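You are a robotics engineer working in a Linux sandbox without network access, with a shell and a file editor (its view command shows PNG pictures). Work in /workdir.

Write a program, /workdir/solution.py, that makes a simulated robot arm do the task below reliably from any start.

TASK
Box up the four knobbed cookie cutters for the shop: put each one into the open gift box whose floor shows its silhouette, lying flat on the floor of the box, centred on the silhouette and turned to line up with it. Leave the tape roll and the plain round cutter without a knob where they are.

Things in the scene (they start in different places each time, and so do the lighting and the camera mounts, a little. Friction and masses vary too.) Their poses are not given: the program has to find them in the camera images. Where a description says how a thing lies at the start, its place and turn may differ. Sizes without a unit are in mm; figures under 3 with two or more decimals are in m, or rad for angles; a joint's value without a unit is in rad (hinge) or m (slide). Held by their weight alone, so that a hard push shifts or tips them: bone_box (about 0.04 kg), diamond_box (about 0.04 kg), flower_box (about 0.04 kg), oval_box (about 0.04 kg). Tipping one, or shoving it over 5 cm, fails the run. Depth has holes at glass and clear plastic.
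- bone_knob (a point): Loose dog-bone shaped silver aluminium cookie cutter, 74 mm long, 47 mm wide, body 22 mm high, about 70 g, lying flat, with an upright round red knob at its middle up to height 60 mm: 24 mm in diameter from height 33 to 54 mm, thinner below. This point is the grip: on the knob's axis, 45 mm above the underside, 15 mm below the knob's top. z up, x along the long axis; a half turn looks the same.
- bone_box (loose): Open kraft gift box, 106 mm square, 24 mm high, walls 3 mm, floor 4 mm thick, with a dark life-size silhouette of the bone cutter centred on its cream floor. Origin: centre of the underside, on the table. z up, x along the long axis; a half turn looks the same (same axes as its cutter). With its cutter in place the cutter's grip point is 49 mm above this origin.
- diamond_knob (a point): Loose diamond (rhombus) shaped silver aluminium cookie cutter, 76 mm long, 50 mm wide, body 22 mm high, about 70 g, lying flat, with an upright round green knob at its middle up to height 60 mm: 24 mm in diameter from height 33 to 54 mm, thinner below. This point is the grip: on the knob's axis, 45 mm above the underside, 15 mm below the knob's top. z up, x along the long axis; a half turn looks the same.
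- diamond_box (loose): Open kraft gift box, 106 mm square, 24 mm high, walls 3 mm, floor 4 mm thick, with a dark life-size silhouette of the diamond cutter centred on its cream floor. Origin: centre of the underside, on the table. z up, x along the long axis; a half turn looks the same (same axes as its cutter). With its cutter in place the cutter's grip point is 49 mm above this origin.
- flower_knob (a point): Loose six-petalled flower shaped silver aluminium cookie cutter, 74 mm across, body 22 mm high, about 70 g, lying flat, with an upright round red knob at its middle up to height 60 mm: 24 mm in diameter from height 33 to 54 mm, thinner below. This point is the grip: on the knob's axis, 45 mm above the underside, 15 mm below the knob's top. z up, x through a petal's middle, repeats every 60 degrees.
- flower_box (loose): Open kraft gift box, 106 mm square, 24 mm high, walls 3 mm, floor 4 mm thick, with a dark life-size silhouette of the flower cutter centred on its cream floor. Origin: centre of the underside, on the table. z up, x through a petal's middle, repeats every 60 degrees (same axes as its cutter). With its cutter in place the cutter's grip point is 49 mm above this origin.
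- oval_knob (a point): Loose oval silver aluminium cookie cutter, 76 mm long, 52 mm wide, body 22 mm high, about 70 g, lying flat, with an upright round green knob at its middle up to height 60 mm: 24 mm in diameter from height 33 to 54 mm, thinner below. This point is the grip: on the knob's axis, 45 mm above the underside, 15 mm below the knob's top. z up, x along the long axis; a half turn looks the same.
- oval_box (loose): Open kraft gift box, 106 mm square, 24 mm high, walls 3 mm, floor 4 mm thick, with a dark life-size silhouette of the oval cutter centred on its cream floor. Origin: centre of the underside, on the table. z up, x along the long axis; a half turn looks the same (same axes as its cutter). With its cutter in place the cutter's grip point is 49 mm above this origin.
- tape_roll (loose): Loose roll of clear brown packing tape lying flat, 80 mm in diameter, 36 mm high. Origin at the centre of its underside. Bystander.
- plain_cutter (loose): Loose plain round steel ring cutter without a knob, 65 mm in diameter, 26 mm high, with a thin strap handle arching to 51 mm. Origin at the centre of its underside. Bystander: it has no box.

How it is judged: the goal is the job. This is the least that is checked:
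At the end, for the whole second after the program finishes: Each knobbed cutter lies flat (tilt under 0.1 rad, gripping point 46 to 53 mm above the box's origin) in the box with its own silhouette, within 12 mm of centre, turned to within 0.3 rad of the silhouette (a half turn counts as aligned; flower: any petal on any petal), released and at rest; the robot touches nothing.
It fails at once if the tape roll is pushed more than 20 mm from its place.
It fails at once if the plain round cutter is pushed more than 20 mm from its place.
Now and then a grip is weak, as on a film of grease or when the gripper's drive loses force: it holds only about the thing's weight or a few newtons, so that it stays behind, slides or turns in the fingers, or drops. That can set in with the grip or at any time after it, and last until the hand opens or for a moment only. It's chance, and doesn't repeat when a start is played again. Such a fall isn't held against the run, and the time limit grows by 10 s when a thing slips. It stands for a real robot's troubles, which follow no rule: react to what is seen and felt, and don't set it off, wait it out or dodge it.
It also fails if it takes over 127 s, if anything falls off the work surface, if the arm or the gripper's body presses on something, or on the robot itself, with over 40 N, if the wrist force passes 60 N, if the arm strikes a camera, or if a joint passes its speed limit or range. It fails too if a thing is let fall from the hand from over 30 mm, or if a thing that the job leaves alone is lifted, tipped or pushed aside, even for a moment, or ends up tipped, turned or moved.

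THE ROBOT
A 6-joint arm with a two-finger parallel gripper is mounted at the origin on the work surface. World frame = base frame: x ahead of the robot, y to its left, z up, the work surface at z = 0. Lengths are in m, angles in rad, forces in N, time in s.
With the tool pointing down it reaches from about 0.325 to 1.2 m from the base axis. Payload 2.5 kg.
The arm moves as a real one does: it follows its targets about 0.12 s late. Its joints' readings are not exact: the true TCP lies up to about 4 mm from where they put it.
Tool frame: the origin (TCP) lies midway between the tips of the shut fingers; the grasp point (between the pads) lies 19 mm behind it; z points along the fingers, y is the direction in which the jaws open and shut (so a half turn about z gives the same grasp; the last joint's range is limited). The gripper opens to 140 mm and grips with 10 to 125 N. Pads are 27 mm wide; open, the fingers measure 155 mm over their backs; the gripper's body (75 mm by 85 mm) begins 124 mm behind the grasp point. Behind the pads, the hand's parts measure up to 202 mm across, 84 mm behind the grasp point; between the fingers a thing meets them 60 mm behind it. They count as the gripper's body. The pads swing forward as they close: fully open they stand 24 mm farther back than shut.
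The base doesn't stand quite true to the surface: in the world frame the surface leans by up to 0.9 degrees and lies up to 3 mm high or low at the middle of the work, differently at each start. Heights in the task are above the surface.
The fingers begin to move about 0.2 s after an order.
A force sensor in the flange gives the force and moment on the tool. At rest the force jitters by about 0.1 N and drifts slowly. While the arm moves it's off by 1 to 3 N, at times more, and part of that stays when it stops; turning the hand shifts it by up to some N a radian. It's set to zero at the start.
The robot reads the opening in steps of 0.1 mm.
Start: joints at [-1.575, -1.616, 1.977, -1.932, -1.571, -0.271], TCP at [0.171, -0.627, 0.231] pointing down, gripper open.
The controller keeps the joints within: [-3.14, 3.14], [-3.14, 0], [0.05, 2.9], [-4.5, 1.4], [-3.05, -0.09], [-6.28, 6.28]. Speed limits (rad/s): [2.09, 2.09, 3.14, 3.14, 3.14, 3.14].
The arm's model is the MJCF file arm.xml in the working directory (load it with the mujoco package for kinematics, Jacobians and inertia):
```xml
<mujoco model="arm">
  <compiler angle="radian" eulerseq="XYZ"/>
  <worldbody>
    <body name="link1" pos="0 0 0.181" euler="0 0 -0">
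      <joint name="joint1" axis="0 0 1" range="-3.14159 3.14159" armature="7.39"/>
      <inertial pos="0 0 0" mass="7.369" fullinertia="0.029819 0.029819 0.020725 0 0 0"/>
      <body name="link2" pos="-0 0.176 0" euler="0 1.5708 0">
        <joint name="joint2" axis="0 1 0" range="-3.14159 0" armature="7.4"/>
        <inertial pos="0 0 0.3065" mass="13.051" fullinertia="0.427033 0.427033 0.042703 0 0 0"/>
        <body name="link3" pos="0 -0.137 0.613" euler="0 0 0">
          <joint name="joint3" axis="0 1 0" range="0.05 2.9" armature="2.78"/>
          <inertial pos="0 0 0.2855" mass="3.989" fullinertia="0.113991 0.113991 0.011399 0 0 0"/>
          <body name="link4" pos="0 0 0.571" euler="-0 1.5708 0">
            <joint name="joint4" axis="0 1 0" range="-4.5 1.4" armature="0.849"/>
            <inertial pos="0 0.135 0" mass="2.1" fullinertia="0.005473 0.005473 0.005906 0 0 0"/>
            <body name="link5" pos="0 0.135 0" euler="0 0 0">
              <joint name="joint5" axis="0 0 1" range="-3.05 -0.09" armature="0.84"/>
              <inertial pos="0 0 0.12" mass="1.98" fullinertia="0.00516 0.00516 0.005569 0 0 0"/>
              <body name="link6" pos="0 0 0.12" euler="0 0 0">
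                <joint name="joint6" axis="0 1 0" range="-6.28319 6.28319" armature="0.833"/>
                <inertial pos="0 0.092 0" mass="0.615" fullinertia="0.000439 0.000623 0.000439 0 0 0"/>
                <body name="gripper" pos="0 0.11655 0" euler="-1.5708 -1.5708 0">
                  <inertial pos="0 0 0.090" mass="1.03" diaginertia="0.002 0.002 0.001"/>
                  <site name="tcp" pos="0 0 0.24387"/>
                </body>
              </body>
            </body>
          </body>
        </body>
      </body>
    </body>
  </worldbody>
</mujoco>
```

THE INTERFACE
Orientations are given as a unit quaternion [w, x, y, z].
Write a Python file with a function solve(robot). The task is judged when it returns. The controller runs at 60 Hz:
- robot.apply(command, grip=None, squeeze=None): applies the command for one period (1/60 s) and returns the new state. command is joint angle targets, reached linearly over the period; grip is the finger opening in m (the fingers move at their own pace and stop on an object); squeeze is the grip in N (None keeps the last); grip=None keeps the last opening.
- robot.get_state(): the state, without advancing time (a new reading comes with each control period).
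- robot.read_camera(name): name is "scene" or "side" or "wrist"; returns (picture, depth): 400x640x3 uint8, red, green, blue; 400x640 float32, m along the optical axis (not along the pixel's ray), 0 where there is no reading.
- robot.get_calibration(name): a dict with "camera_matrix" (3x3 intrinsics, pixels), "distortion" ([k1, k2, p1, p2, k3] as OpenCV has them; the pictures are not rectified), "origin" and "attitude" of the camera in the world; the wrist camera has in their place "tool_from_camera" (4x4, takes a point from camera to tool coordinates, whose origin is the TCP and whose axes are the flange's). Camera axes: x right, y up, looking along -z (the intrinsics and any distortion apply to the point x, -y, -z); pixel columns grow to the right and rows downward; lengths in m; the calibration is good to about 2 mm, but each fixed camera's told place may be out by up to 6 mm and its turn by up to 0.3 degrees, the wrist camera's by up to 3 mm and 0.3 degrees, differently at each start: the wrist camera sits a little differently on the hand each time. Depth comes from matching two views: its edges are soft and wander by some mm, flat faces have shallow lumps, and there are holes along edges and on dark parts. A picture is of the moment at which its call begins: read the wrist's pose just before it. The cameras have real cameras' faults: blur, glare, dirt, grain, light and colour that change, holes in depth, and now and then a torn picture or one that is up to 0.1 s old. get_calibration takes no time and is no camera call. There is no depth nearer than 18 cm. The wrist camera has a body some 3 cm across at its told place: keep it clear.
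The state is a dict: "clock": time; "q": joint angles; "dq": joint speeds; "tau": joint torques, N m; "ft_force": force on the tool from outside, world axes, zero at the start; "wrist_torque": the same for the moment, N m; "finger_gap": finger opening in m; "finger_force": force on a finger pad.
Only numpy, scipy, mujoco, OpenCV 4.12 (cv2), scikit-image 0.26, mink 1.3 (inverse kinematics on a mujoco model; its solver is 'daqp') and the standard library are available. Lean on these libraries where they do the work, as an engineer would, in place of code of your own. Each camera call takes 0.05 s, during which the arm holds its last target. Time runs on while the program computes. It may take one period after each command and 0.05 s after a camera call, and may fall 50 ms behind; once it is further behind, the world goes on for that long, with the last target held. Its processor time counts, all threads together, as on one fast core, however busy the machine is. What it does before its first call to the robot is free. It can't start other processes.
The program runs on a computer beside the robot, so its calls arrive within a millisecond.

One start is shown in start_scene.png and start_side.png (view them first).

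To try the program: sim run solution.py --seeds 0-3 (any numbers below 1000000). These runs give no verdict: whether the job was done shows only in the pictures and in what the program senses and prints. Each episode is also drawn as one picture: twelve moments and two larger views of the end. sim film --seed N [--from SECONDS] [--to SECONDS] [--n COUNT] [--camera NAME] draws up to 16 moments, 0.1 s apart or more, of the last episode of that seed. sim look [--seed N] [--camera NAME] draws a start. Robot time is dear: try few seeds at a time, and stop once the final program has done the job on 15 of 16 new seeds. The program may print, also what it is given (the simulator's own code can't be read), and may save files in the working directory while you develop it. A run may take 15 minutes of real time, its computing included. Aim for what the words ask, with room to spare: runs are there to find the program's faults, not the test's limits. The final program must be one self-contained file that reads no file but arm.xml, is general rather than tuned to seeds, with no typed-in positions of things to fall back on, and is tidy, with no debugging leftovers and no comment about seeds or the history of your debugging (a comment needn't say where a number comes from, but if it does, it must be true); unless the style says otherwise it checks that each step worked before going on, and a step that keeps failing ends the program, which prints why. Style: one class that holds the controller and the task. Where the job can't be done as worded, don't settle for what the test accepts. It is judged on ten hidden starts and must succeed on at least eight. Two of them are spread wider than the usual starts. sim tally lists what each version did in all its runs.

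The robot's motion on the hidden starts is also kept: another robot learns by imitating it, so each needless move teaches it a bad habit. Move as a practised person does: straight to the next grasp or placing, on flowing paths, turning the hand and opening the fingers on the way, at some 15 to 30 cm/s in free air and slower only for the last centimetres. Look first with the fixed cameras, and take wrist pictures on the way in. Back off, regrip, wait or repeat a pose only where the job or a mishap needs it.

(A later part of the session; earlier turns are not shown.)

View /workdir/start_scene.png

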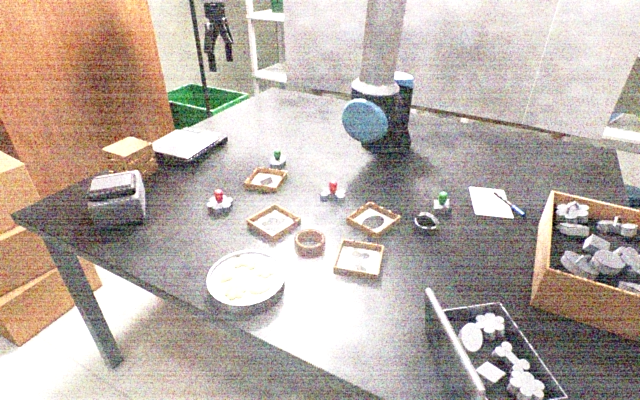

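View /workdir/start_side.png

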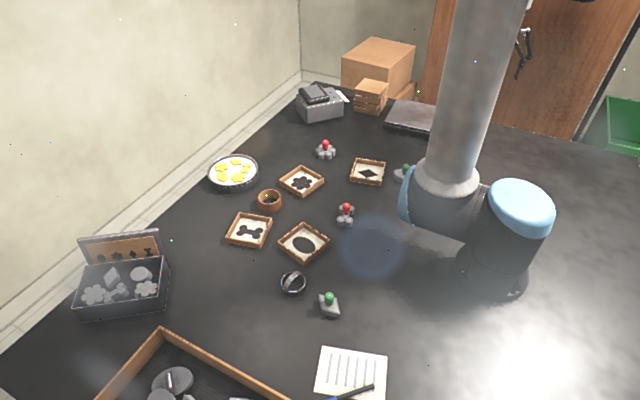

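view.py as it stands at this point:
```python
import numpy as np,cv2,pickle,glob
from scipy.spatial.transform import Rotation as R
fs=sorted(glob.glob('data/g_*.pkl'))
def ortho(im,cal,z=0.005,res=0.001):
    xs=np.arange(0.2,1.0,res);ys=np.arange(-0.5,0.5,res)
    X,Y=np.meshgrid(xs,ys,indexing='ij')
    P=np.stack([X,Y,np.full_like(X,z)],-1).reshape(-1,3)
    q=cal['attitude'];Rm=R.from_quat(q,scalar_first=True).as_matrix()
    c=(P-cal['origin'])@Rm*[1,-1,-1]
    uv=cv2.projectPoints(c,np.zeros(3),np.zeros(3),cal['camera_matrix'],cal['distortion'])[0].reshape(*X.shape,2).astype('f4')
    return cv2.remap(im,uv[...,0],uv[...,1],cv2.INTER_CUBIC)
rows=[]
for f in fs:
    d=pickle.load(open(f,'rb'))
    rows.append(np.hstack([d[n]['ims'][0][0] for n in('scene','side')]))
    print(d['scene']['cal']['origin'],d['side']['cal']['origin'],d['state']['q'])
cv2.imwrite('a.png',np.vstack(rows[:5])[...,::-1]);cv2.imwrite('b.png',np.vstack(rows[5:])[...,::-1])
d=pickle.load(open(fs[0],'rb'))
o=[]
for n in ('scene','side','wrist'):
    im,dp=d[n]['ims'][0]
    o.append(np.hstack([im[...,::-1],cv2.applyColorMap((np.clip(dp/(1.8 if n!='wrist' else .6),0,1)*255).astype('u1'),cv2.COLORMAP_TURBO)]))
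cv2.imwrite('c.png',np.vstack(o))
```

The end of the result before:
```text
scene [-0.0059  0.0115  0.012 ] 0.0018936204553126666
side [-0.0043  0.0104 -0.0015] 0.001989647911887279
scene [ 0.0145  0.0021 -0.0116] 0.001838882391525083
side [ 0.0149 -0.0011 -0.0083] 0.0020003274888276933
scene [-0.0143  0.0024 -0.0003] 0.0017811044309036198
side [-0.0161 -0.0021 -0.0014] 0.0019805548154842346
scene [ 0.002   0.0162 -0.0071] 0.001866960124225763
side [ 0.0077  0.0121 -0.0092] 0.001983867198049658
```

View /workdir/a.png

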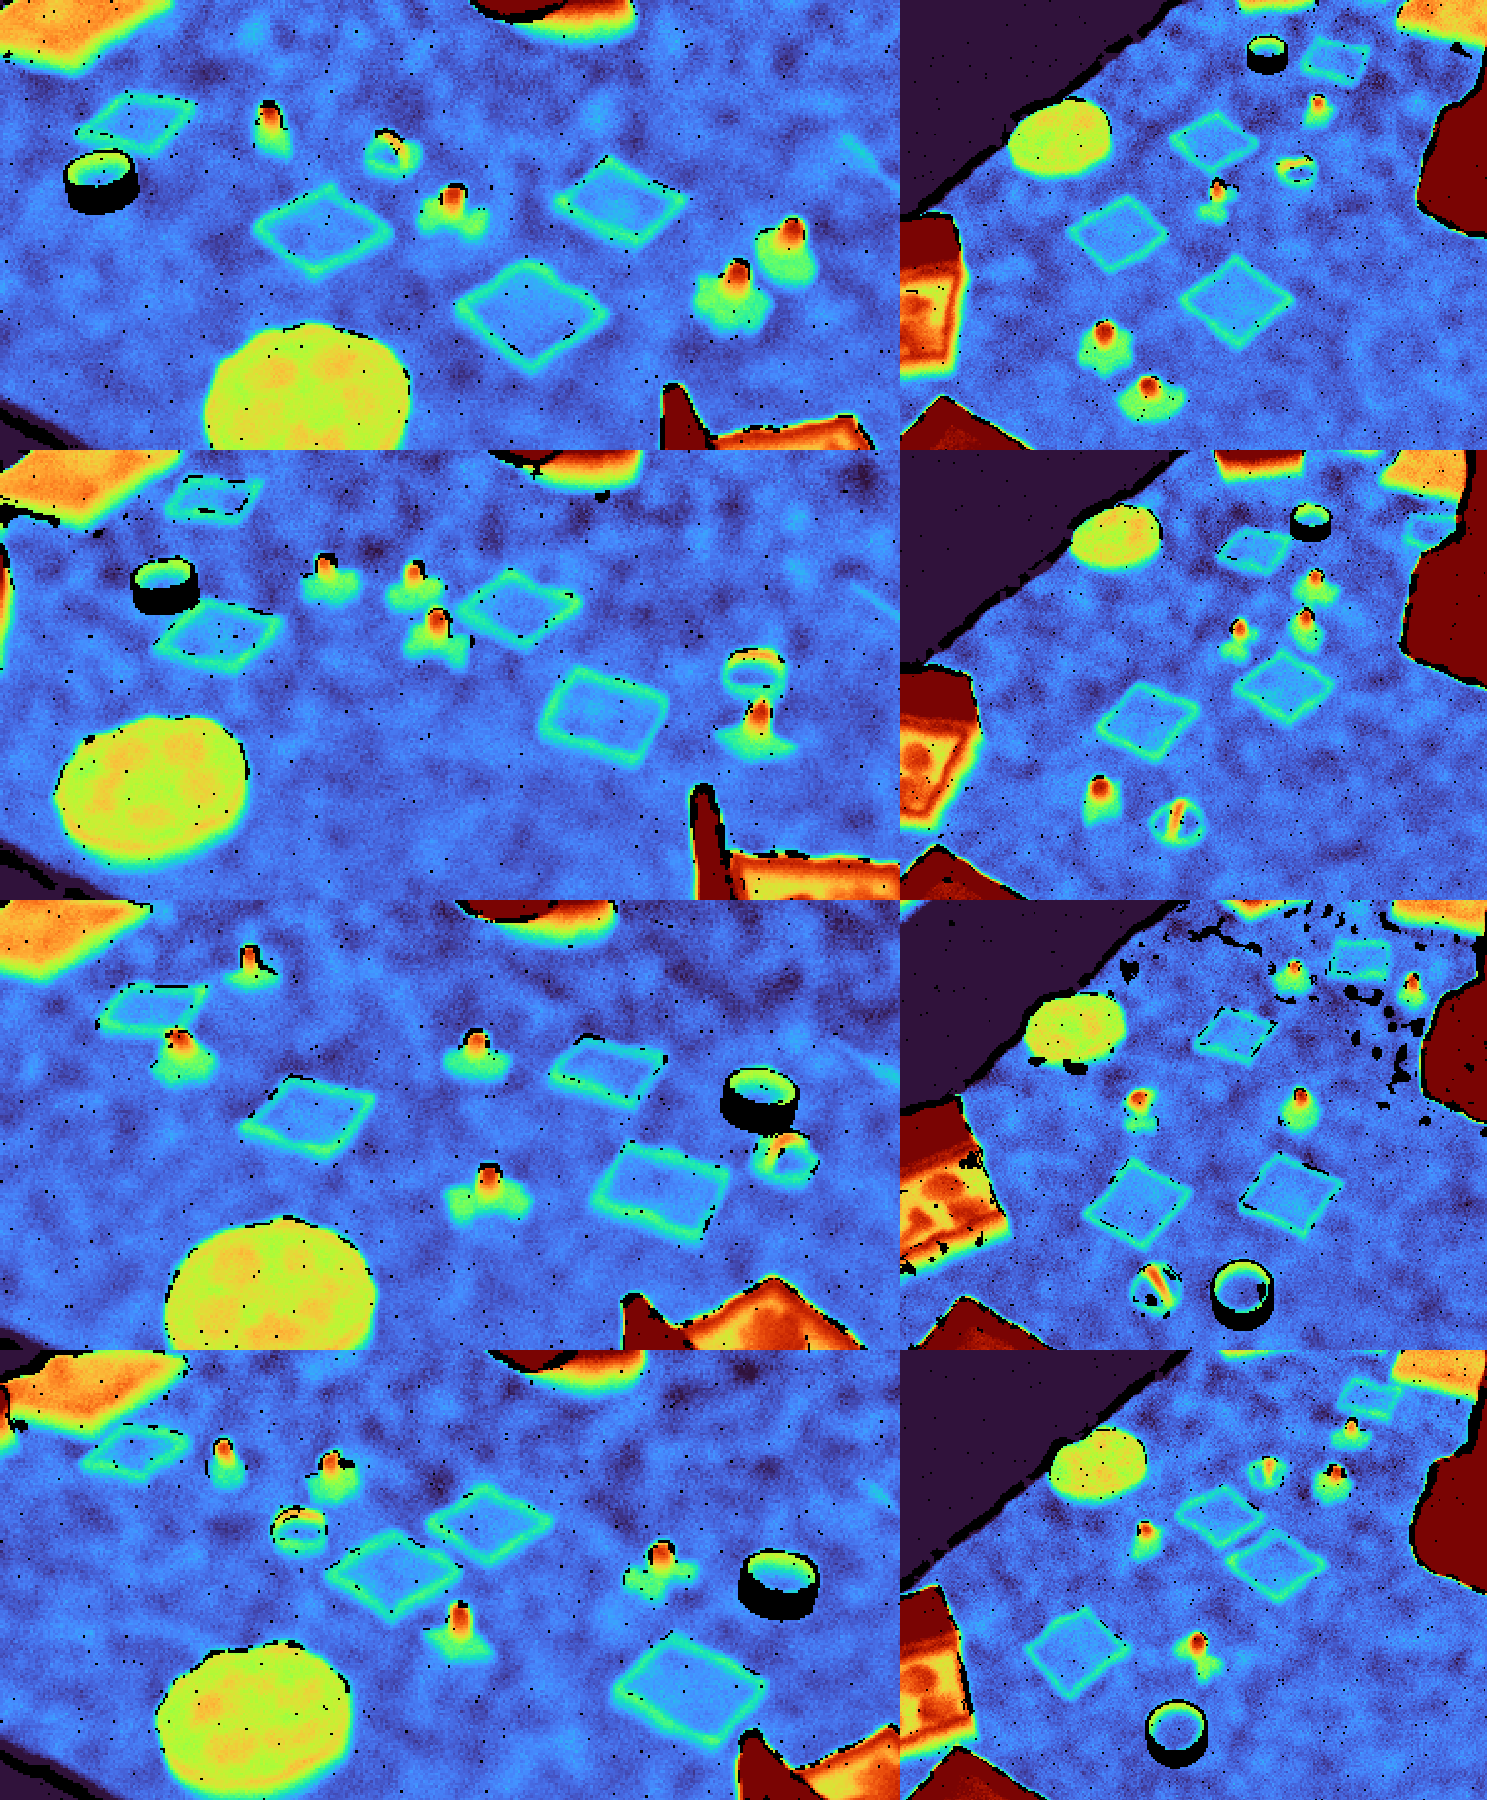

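```bash
cd /workdir; cat > v3.py <<'E'
import numpy as np,cv2,pickle,glob,time
from scipy.spatial.transform import Rotation as R
from types import SimpleNamespace as NS
fs=sorted(glob.glob('data/g_*.pkl'))
def view(im,dp,cal):
    v,u=np.mgrid[:400,:640]
    n=cv2.undistortPoints(np.stack([u,v],-1).reshape(-1,1,2).astype('f4'),cal['camera_matrix'],cal['distortion']).reshape(400,640,2)
    Rm=R.from_quat(cal['attitude'],scalar_first=True).as_matrix()*[1,-1,-1]
    P=np.dstack([n[...,0]*dp,n[...,1]*dp,dp])@Rm.T+cal['origin']
    r=np.hypot(P[...,0],P[...,1])
    m0=(dp>0)&(r>.3)&(r<.9)&(P[...,0]>0);m=m0&(abs(P[...,2])<.025)
    for t in (.01,.005,.004):
        A=np.c_[P[m][:,:2],np.ones(m.sum())];c=np.linalg.lstsq(A,P[m][:,2],rcond=None)[0]
        h=P[...,2]-P[...,:2]@c[:2]-c[2];m=m0&(abs(h)<t)
    h[dp==0]=np.nan
    return NS(im=im,h=h.astype('f4'),P=P,c=c,R=Rm,o=cal['origin'],K=cal['camera_matrix'],D=cal['distortion'])
def layer(v,img,X,Y,z):
    P=np.stack([X,Y,z+v.c[0]*X+v.c[1]*Y+v.c[2]],-1).reshape(-1,3)
    uv=cv2.projectPoints((P-v.o)@v.R,np.zeros(3),np.zeros(3),v.K,v.D)[0].reshape(*X.shape,2).astype('f4')
    return cv2.remap(img,uv[...,0],uv[...,1],cv2.INTER_LINEAR)
if __name__=='__main__':
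  rows=[]
  X,Y=np.meshgrid(np.arange(.2,1.0,.0015),np.arange(-.55,.55,.0015),indexing='ij')
  for f in [fs[i] for i in (1,5,7)]:
    d=pickle.load(open(f,'rb'));r=[]
    for n in ('scene','side'):
        v=view(*d[n]['ims'][0],d[n]['cal']);r.append(layer(v,v.im,X,Y,.004)[...,::-1])
    rows.append(np.hstack(r))
  cv2.imwrite('a.png',np.vstack(rows))
E
python v3.py
cat > sweep.py <<'E'
import numpy as np, pickle, time, mujoco, mink
from scipy.spatial.transform import Rotation as R
def solve(robot):
    m=mujoco.MjModel.from_xml_path('arm.xml');c=mink.Configuration(m);c2=mink.Configuration(m)
    t=mink.FrameTask('tcp','site',1.,1.,lm_damping=1e-6)
    s=robot.get_state();c.update(s['q']);T=c.get_transform_frame_to_world('tcp','site');p=T.translation().copy();R0=T.rotation().as_matrix();yaw=np.arctan2(R0[1,0],R0[0,0]);print(R0,p)
    def fk(q): c2.update(q);return c2.get_transform_frame_to_world('tcp','site').as_matrix()
    log=[];shots=[]
    def go(p1,y1,D,snap=()):
        nonlocal p,yaw
        n=int(D*60)
        for i in range(1,n+1):
            u=i/n;u=u**3*(10-15*u+6*u*u)
            Rm=R.from_euler('z',yaw+(y1-yaw)*u).as_matrix()@np.diag([1,-1,-1.])
            t.set_target(mink.SE3.from_rotation_and_translation(mink.SO3.from_matrix(Rm),p+(p1-p)*u))
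            for k in range(2): c.integrate_inplace(mink.solve_ik(c,[t],1/60,'daqp',damping=1e-9),1/60)
            s=robot.apply(c.q,grip=.055);log.append((c.q.copy(),s))
            if i in snap: shot()
        p=np.array(p1);yaw=y1
    def shot():
        s=robot.get_state();shots.append((s,fk(s['q']),*robot.read_camera('wrist')))
    y0=yaw
    for P in ([.52,-.25,.13],[.55,0,.11],[.55,.2,.13]):
        go(np.array(P),y0+.8,2.0,(60,90));go(p,yaw,.25);shot()
    pickle.dump(dict(cal=robot.get_calibration('wrist'),shots=shots,log=log),open('data/w_%d.pkl'%time.time_ns(),'wb'))
E
sim run sweep.py --seeds 0-0; sim run sweep.py --seeds 7-7; sim run sweep.py --seeds 8-8
cat > v4.py <<'E'
import numpy as np,cv2,pickle,glob
rows=[]
for f in sorted(glob.glob('data/w_*.pkl')):
    d=pickle.load(open(f,'rb'));Tc=d['cal']['tool_from_camera'];v,u=np.mgrid[:400,:640]
    n=cv2.undistortPoints(np.stack([u,v],-1).reshape(-1,1,2).astype('f4'),d['cal']['camera_matrix'],d['cal']['distortion']).reshape(400,640,2)
    for k in (3,5):
        s,T,im,dp=d['shots'][k];W=T@Tc
        P=np.dstack([n[...,0]*dp,-n[...,1]*dp,-dp])@W[:3,:3].T+W[:3,3]
        hh=cv2.applyColorMap((np.clip((P[...,2]+.01)/.075,0,1)*255).astype('u1'),cv2.COLORMAP_TURBO);hh[dp==0]=0
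        rows.append(np.hstack([im[...,::-1],hh]))
cv2.imwrite('b.png',np.vstack(rows))
E
python v4.py
```

View /workdir/a.png

View /workdir/b.png

```text
seed 0: ran (8.5 s)
  peaks (forces smoothed over 0.04 s; joint_speed as a share of its limit): {'wrist_N': 4.4, 'joint_speed': 0.38}
  printed:
    [[ 2.63650908e-01 -9.64618162e-01 -7.22273982e-06]
     [-9.64618162e-01 -2.63650908e-01  8.30417160e-06]
     [-9.91463665e-06  4.77778363e-06 -1.00000000e+00]] [ 0.1713615  -0.62701434  0.23120375]
seed 0 drawn, picture: /workdir/pics/film_11_0.png
1 run
seed 7: ran (8.5 s)
  peaks (forces smoothed over 0.04 s; joint_speed as a share of its limit): {'wrist_N': 4.4, 'joint_speed': 0.38}
  printed:
    [[ 2.63647912e-01 -9.64618981e-01 -5.21081044e-06]
     [-9.64618981e-01 -2.63647912e-01 -2.24818630e-06]
     [ 7.94823886e-07  5.61917628e-06 -1.00000000e+00]] [ 0.1713629  -0.62702082  0.23120627]
seed 7 drawn, picture: /workdir/pics/film_12_7.png
1 run
seed 8: ran (8.5 s)
  peaks (forces smoothed over 0.04 s; joint_speed as a share of its limit): {'wrist_N': 4.41, 'joint_speed': 0.38}
  printed:
    [[ 2.63641436e-01 -9.64620751e-01 -2.54146481e-06]
     [-9.64620751e-01 -2.63641436e-01 -7.60631521e-07]
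     [ 6.36855172e-08  2.65208368e-06 -1.00000000e+00]] [ 0.17136586 -0.62701988  0.23121091]
seed 8 drawn, picture: /workdir/pics/film_13_8.png
1 run
```

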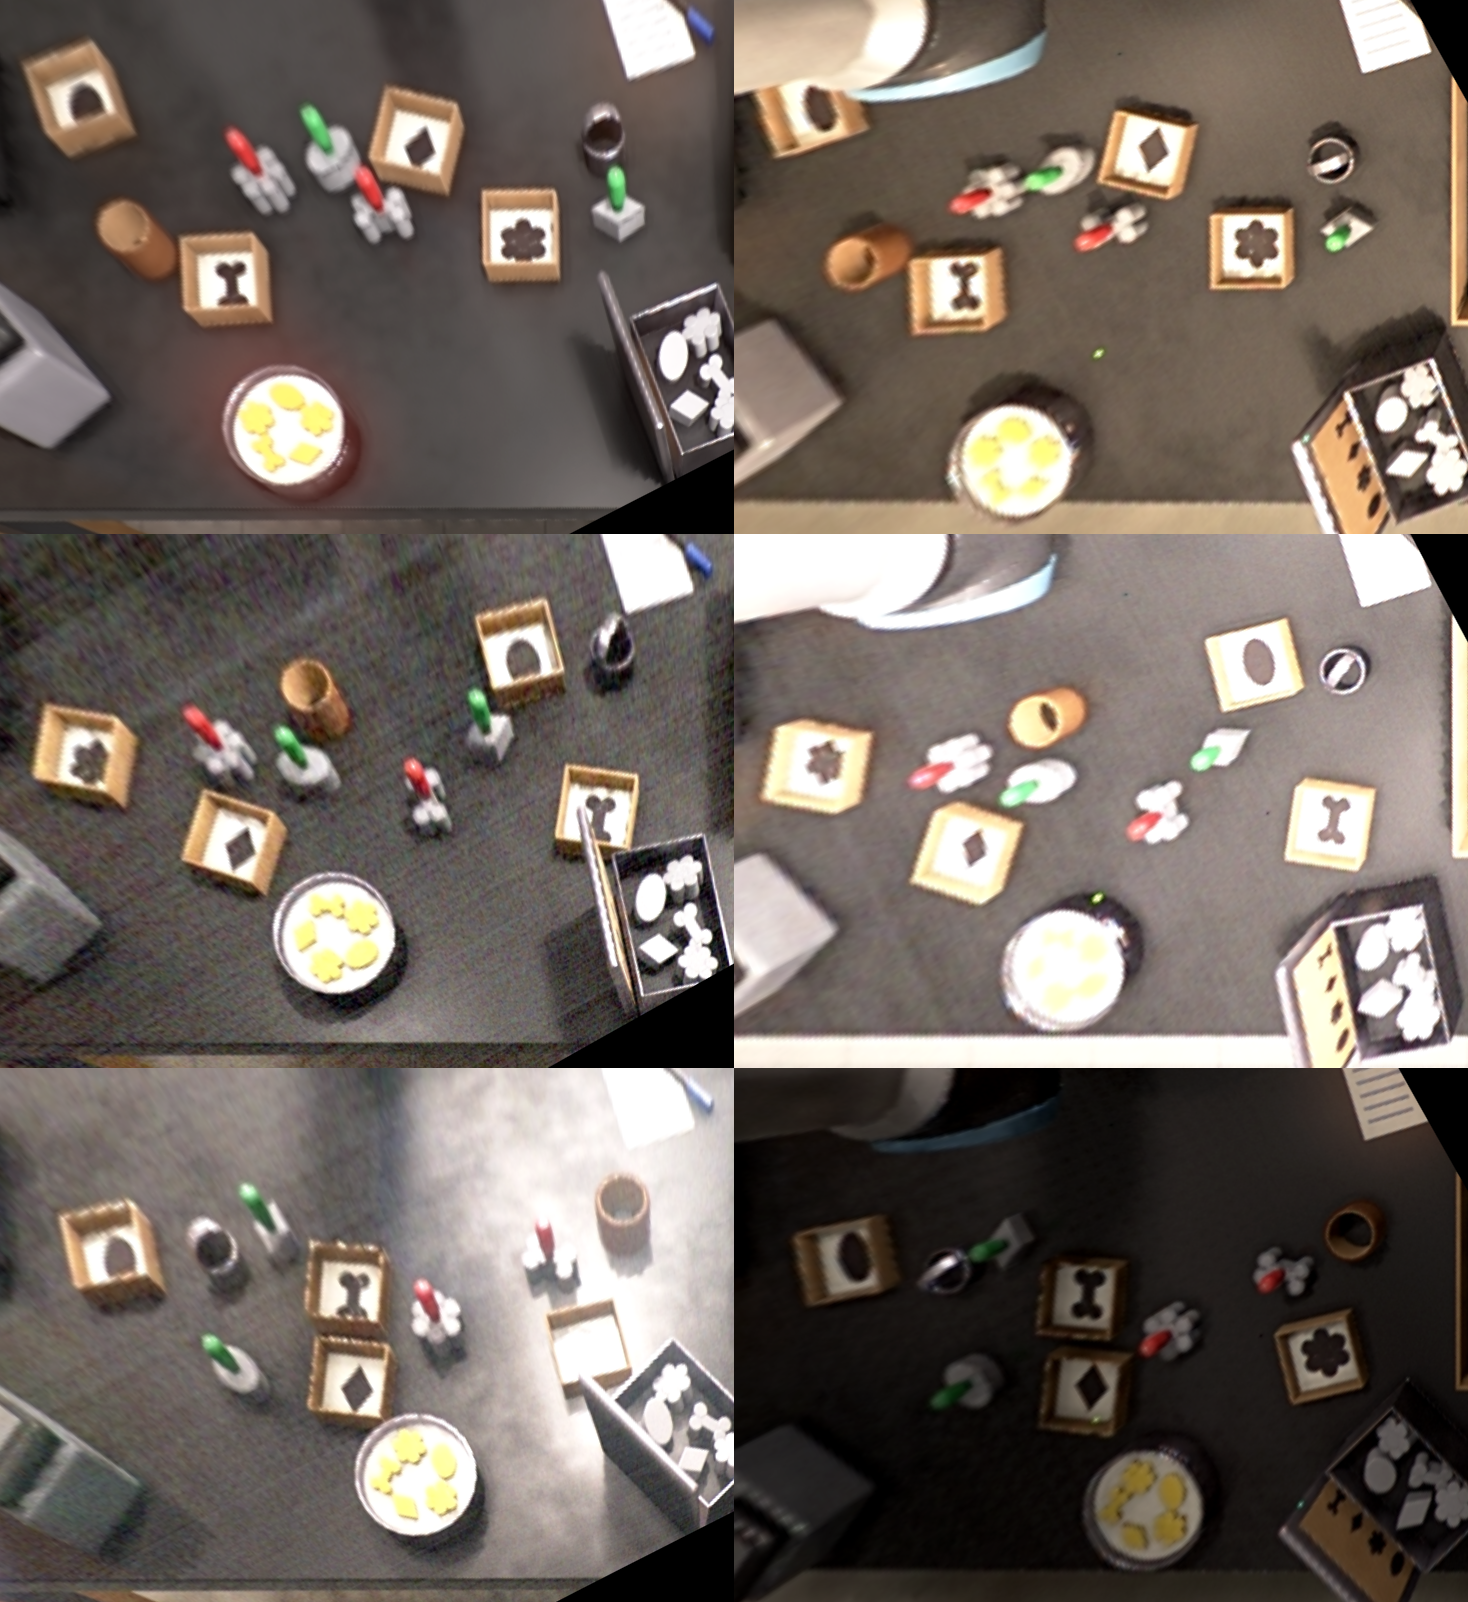

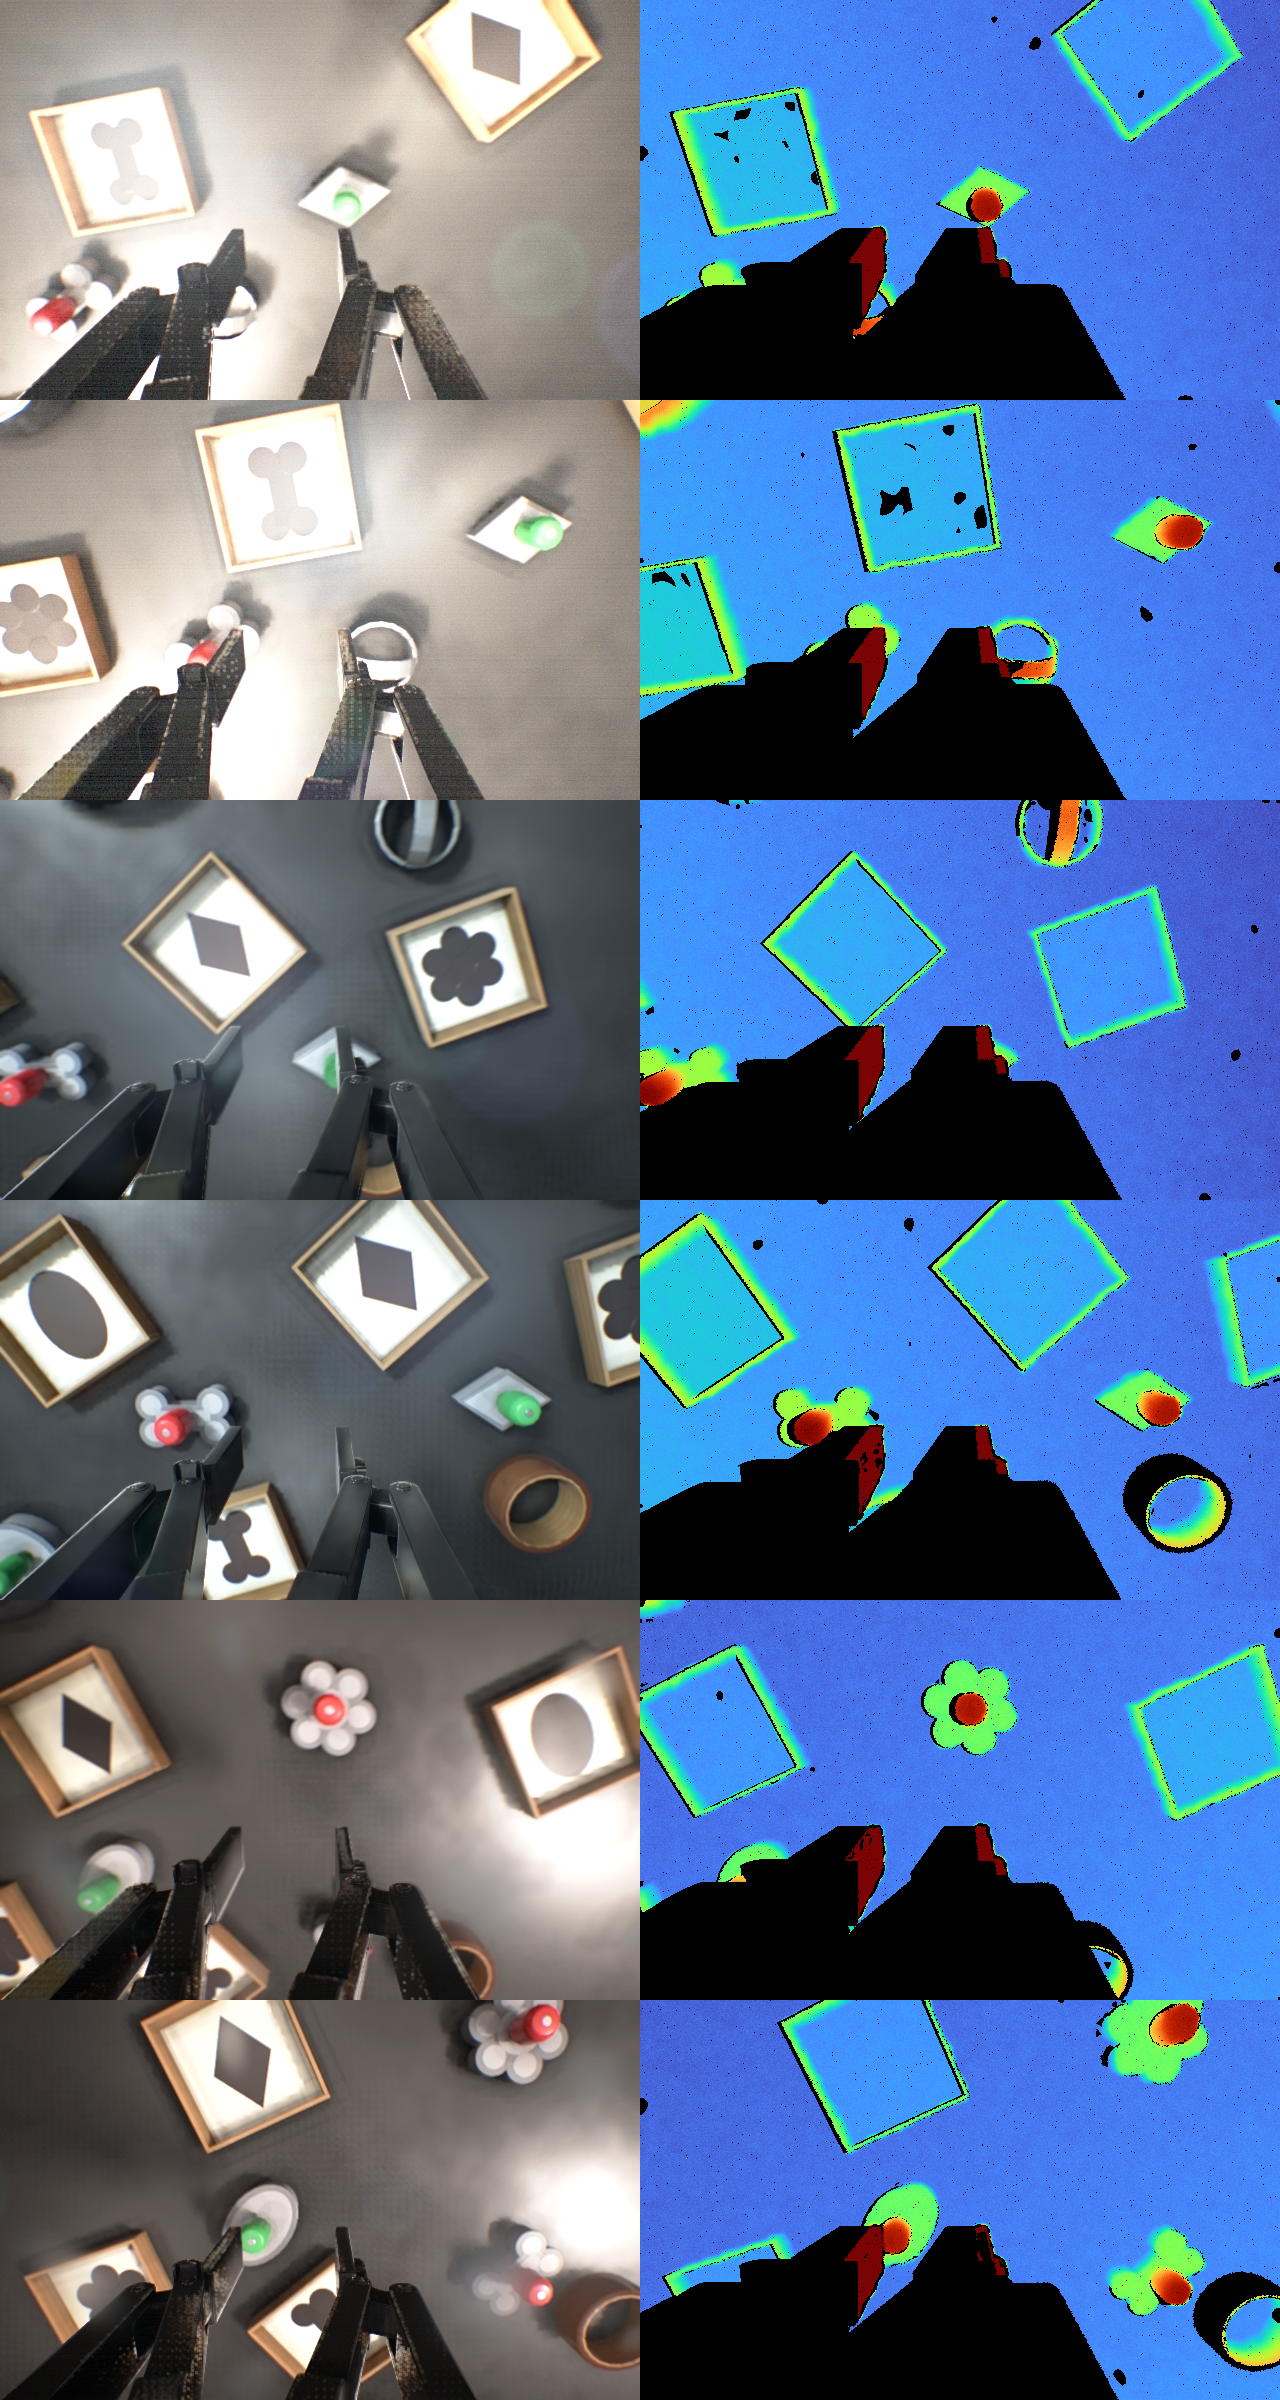

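```bash
cd /workdir; cat > v5.py <<'E'
import numpy as np,cv2,pickle,glob
from scipy.spatial.transform import Rotation as R
from v3 import *
import matplotlib
E
cat > v5.py <<'E'
import numpy as np,cv2,pickle,glob
from scipy.spatial.transform import Rotation as R
from v3 import view,layer
rows=[]
ws=[pickle.load(open(f,'rb')) for f in sorted(glob.glob('data/w_*.pkl'))]
def V(d,k):
    s,T,im,dp=d['shots'][k];W=T@d['cal']['tool_from_camera']
    return view(im,dp,dict(d['cal'],origin=W[:3,3],attitude=R.from_matrix(W[:3,:3]).as_quat(scalar_first=True)))
def at(v,u,w,z):
    p=v.P[w,u];r=p-v.o;zz=z+v.c@[p[0],p[1],1];return (v.o+r*(zz-v.o[2])/r[2])[:2]
t=[]
for i,k,u,w,z in [(0,5,277,92,.004),(1,3,462,166,.004),(1,5,66,114,.004),(1,5,386,73,.004),(2,3,328,108,.022),(2,5,520,274,.022)]:
    v=V(ws[i],k);c=at(v,u,w,z);g=np.arange(-.06,.06,.00025);X,Y=np.meshgrid(c[0]+g,c[1]+g,indexing='ij')
    im=layer(v,v.im,X,Y,z)[...,::-1].copy();im[::40,:]=im[::40,:]//2;im[:,::40]=im[:,::40]//2;t.append(im)
cv2.imwrite('a.png',np.vstack([np.hstack(t[:3]),np.hstack(t[3:])]))
for d in ws:
  for k in range(len(d['shots'])):
    v=V(d,k);print(k,d['shots'][k][1][:3,3].round(3),v.c[:2].round(4),(v.c@[.55,0,1]).round(4), (v.c@[*v.o[:2],1]).round(4))
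L=ws[0]['log'];c=np.array([l[0] for l in L]);q=np.array([l[1]['q'] for l in L]);t=np.array([l[1]['clock'] for l in L])
for i in list(range(50,75))+list(range(110,140,2)):print(round(t[i],3),((c[i]-c[i-1])[0]*60).round(3),L[i][1]['dq'][0].round(3),(c[i]-q[i]).round(4)[:3],L[i][1]['ft_force'].round(1),L[i][1]['finger_gap'])
print([round(l[1]['finger_gap'],4) for l in L[:70:3]])
E
python v5.py
```

View /workdir/a.png

```text
0 [ 0.312 -0.476  0.191] [0.0034 0.0147] 0.008 -0.0009
1 [ 0.461 -0.315  0.147] [0.0028 0.0123] 0.0056 0.0008
2 [ 0.52 -0.25  0.13] [0.0006 0.0153] 0.0061 0.0014
3 [ 0.532 -0.15   0.122] [0.0022 0.0125] 0.0049 0.0024
4 [ 0.545 -0.043  0.113] [0.0004 0.0147] 0.0046 0.0031
5 [ 0.55 -0.    0.11] [0.0002 0.0163] 0.0045 0.0036
6 [0.55  0.08  0.118] [0.0013 0.0136] 0.0039 0.0043
7 [0.55  0.166 0.127] [0.0014 0.0115] 0.0035 0.0049
8 [0.55 0.2  0.13] [0.0017 0.011 ] 0.0035 0.0052
0 [ 0.312 -0.476  0.191] [0.0039 0.0191] 0.0069 -0.0046
1 [ 0.461 -0.315  0.147] [0.0018 0.0208] 0.0067 -0.0013
2 [ 0.52 -0.25  0.13] [0.0013 0.0183] 0.0057 0.0002
3 [ 0.532 -0.15   0.122] [0.0026 0.0145] 0.0045 0.0016
4 [ 0.545 -0.043  0.113] [0.006  0.0108] 0.0043 0.0036
5 [ 0.55 -0.    0.11] [0.0074 0.0114] 0.0043 0.0041
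6 [0.55  0.08  0.118] [0.0088 0.0095] 0.0042 0.005
7 [0.55  0.166 0.127] [0.0038 0.0111] 0.0041 0.0055
8 [0.55 0.2  0.13] [0.0013 0.0123] 0.0039 0.0058
0 [ 0.312 -0.476  0.191] [-0.0076  0.0017] 0.0024 0.003
1 [ 0.461 -0.315  0.147] [-0.0079 -0.0018] 0.001 0.0019
2 [ 0.52 -0.25  0.13] [-0.009  -0.0007] 0.0015 0.0014
3 [ 0.532 -0.15   0.122] [-0.0071 -0.0021] 0.0015 0.0016
4 [ 0.545 -0.043  0.113] [-0.0067 -0.0015] 0.0015 0.0012
5 [ 0.55 -0.    0.11] [-0.0059 -0.003 ] 0.0014 0.0012
6 [0.55  0.08  0.118] [-0.0096 -0.0025] 0.0016 0.0009
7 [0.55  0.166 0.127] [-0.0133 -0.0016] 0.0018 0.0007
8 [0.55 0.2  0.13] [-0.0127 -0.0025] 0.0019 0.0008
0.85 0.692 0.591 [ 0.0674 -0.0207  0.0348] [-1.8 -2.5  0.4] 0.054970000000000005
0.867 0.708 0.608 [ 0.0692 -0.0201  0.0345] [-3.4 -1.6 -1.1] 0.054970000000000005
0.883 0.723 0.625 [ 0.071  -0.0193  0.0341] [-4.3 -1.8 -1. ] 0.054970000000000005
0.9 0.737 0.644 [ 0.0727 -0.0186  0.0336] [-3.6 -1.4 -0.5] 0.054970000000000005
0.917 0.75 0.661 [ 0.0744 -0.0177  0.0331] [-3.1 -1.5 -2.2] 0.054970000000000005
0.933 0.763 0.674 [ 0.076  -0.0167  0.0325] [-3.5 -1.2 -2.4] 0.054970000000000005
0.95 0.774 0.688 [ 0.0775 -0.0157  0.0318] [-4.  -1.9 -1.2] 0.054970000000000005
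0.967 0.785 0.705 [ 0.079  -0.0146  0.031 ] [-4.9 -1.6 -1.7] 0.054970000000000005
0.983 0.795 0.719 [ 0.0804 -0.0135  0.0302] [-4.  -1.3 -1.8] 0.054970000000000005
1.0 0.803 0.733 [ 0.0816 -0.0122  0.0293] [-3.1  0.  -1.5] 0.054970000000000005
1.067 0.811 0.537 [ 0.0495 -0.0057  0.016 ] [ 1.   6.3 -1.3] 0.054970000000000005
1.083 0.817 0.476 [ 0.0547 -0.0052  0.0166] [-2.4  3.7 -0.7] 0.054970000000000005
1.1 0.823 0.477 [ 0.0604 -0.0047  0.0173] [-4.1 -0.4 -1. ] 0.054970000000000005
1.117 0.827 0.512 [ 0.0659 -0.0041  0.0181] [-6.2 -0.5 -0.2] 0.054970000000000005
1.133 0.829 0.559 [ 0.0708 -0.0033  0.0186] [-4.6 -0.8 -0.3] 0.054970000000000005
1.15 0.831 0.608 [ 0.0749 -0.0025  0.0189] [-4.2 -2.2  0.3] 0.054970000000000005
1.167 0.831 0.65 [ 0.0782 -0.0015  0.0188] [-4.5 -1.9 -0.6] 0.054970000000000005
1.183 0.83 0.692 [ 0.0809 -0.0004  0.0185] [-4.2 -1.9  0.3] 0.054970000000000005
1.2 0.827 0.722 [0.0829 0.0007 0.0179] [-2.8  0.3 -0.8] 0.054970000000000005
1.217 0.823 0.748 [0.0844 0.002  0.0172] [-2.4 -0.4 -1.5] 0.054970000000000005
1.233 0.818 0.764 [0.0854 0.0032 0.0163] [-4.3 -0.4 -0.6] 0.054970000000000005
1.25 0.811 0.782 [0.086  0.0044 0.0153] [-4.7 -0.9  0.4] 0.054970000000000005
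1.267 0.803 0.788 [0.0863 0.0057 0.0143] [-4.9 -0.  -0.2] 0.054970000000000005
1.283 0.794 0.797 [0.0863 0.0069 0.0133] [-6.1 -0.1  0.3] 0.054970000000000005
1.3 0.784 0.799 [0.0861 0.0081 0.0122] [-6.2 -0.5 -0.6] 0.054970000000000005
1.95 0.075 0.181 [ 0.0153  0.0061 -0.002 ] [-3.8  0.2 -1. ] 0.054970000000000005
1.983 0.048 0.144 [ 0.0117  0.0047 -0.0016] [-4.8 -0.6 -0.7] 0.054970000000000005
2.017 0.027 0.111 [ 0.0085  0.0035 -0.0012] [-5.9 -0.3 -0.4] 0.054970000000000005
2.05 0.011 0.081 [ 0.0058  0.0024 -0.0008] [-4.6 -0.6 -0.9] 0.054970000000000005
2.083 0.002 0.055 [ 0.0037  0.0015 -0.0006] [-6.1 -1.2 -0.6] 0.054970000000000005
2.117 0.0 0.035 [ 0.0022  0.0009 -0.0004] [-6.4 -0.8 -0.7] 0.054970000000000005
2.15 0.0 0.022 [ 0.0012  0.0005 -0.0002] [-6.2 -0.4 -1.6] 0.054970000000000005
2.183 0.0 0.012 [ 0.0007  0.0003 -0.0001] [-6.3 -0.5 -1. ] 0.054970000000000005
2.217 0.0 0.006 [ 0.0004  0.0001 -0.0001] [-6.5 -0.8 -1.1] 0.054970000000000005
2.25 0.0 0.005 [ 0.0002  0.0001 -0.    ] [-6.6 -0.6 -1. ] 0.054970000000000005
2.283 -0.0 0.003 [ 0.0001  0.     -0.    ] [-6.7 -1.  -0.9] 0.054970000000000005
2.317 0.0 0.003 [ 0.  0. -0.] [-6.4 -0.7 -1. ] 0.054970000000000005
2.35 0.0 -0.002 [ 0.  0. -0.] [-6.5 -1.  -0.6] 0.054970000000000005
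2.433 0.001 -0.001 [ 0. -0.  0.] [-6.7 -1.  -0.9] 0.054970000000000005
2.467 0.004 -0.001 [ 0.0001 -0.      0.0001] [-6.4 -0.7 -1. ] 0.054970000000000005
[0.14, 0.14, 0.14, 0.14, 0.1377, 0.126, 0.1135, 0.101, 0.0886, 0.076, 0.0635, 0.0554, 0.055, 0.055, 0.055, 0.055, 0.055, 0.055, 0.055, 0.055, 0.055, 0.055, 0.055, 0.055]
```

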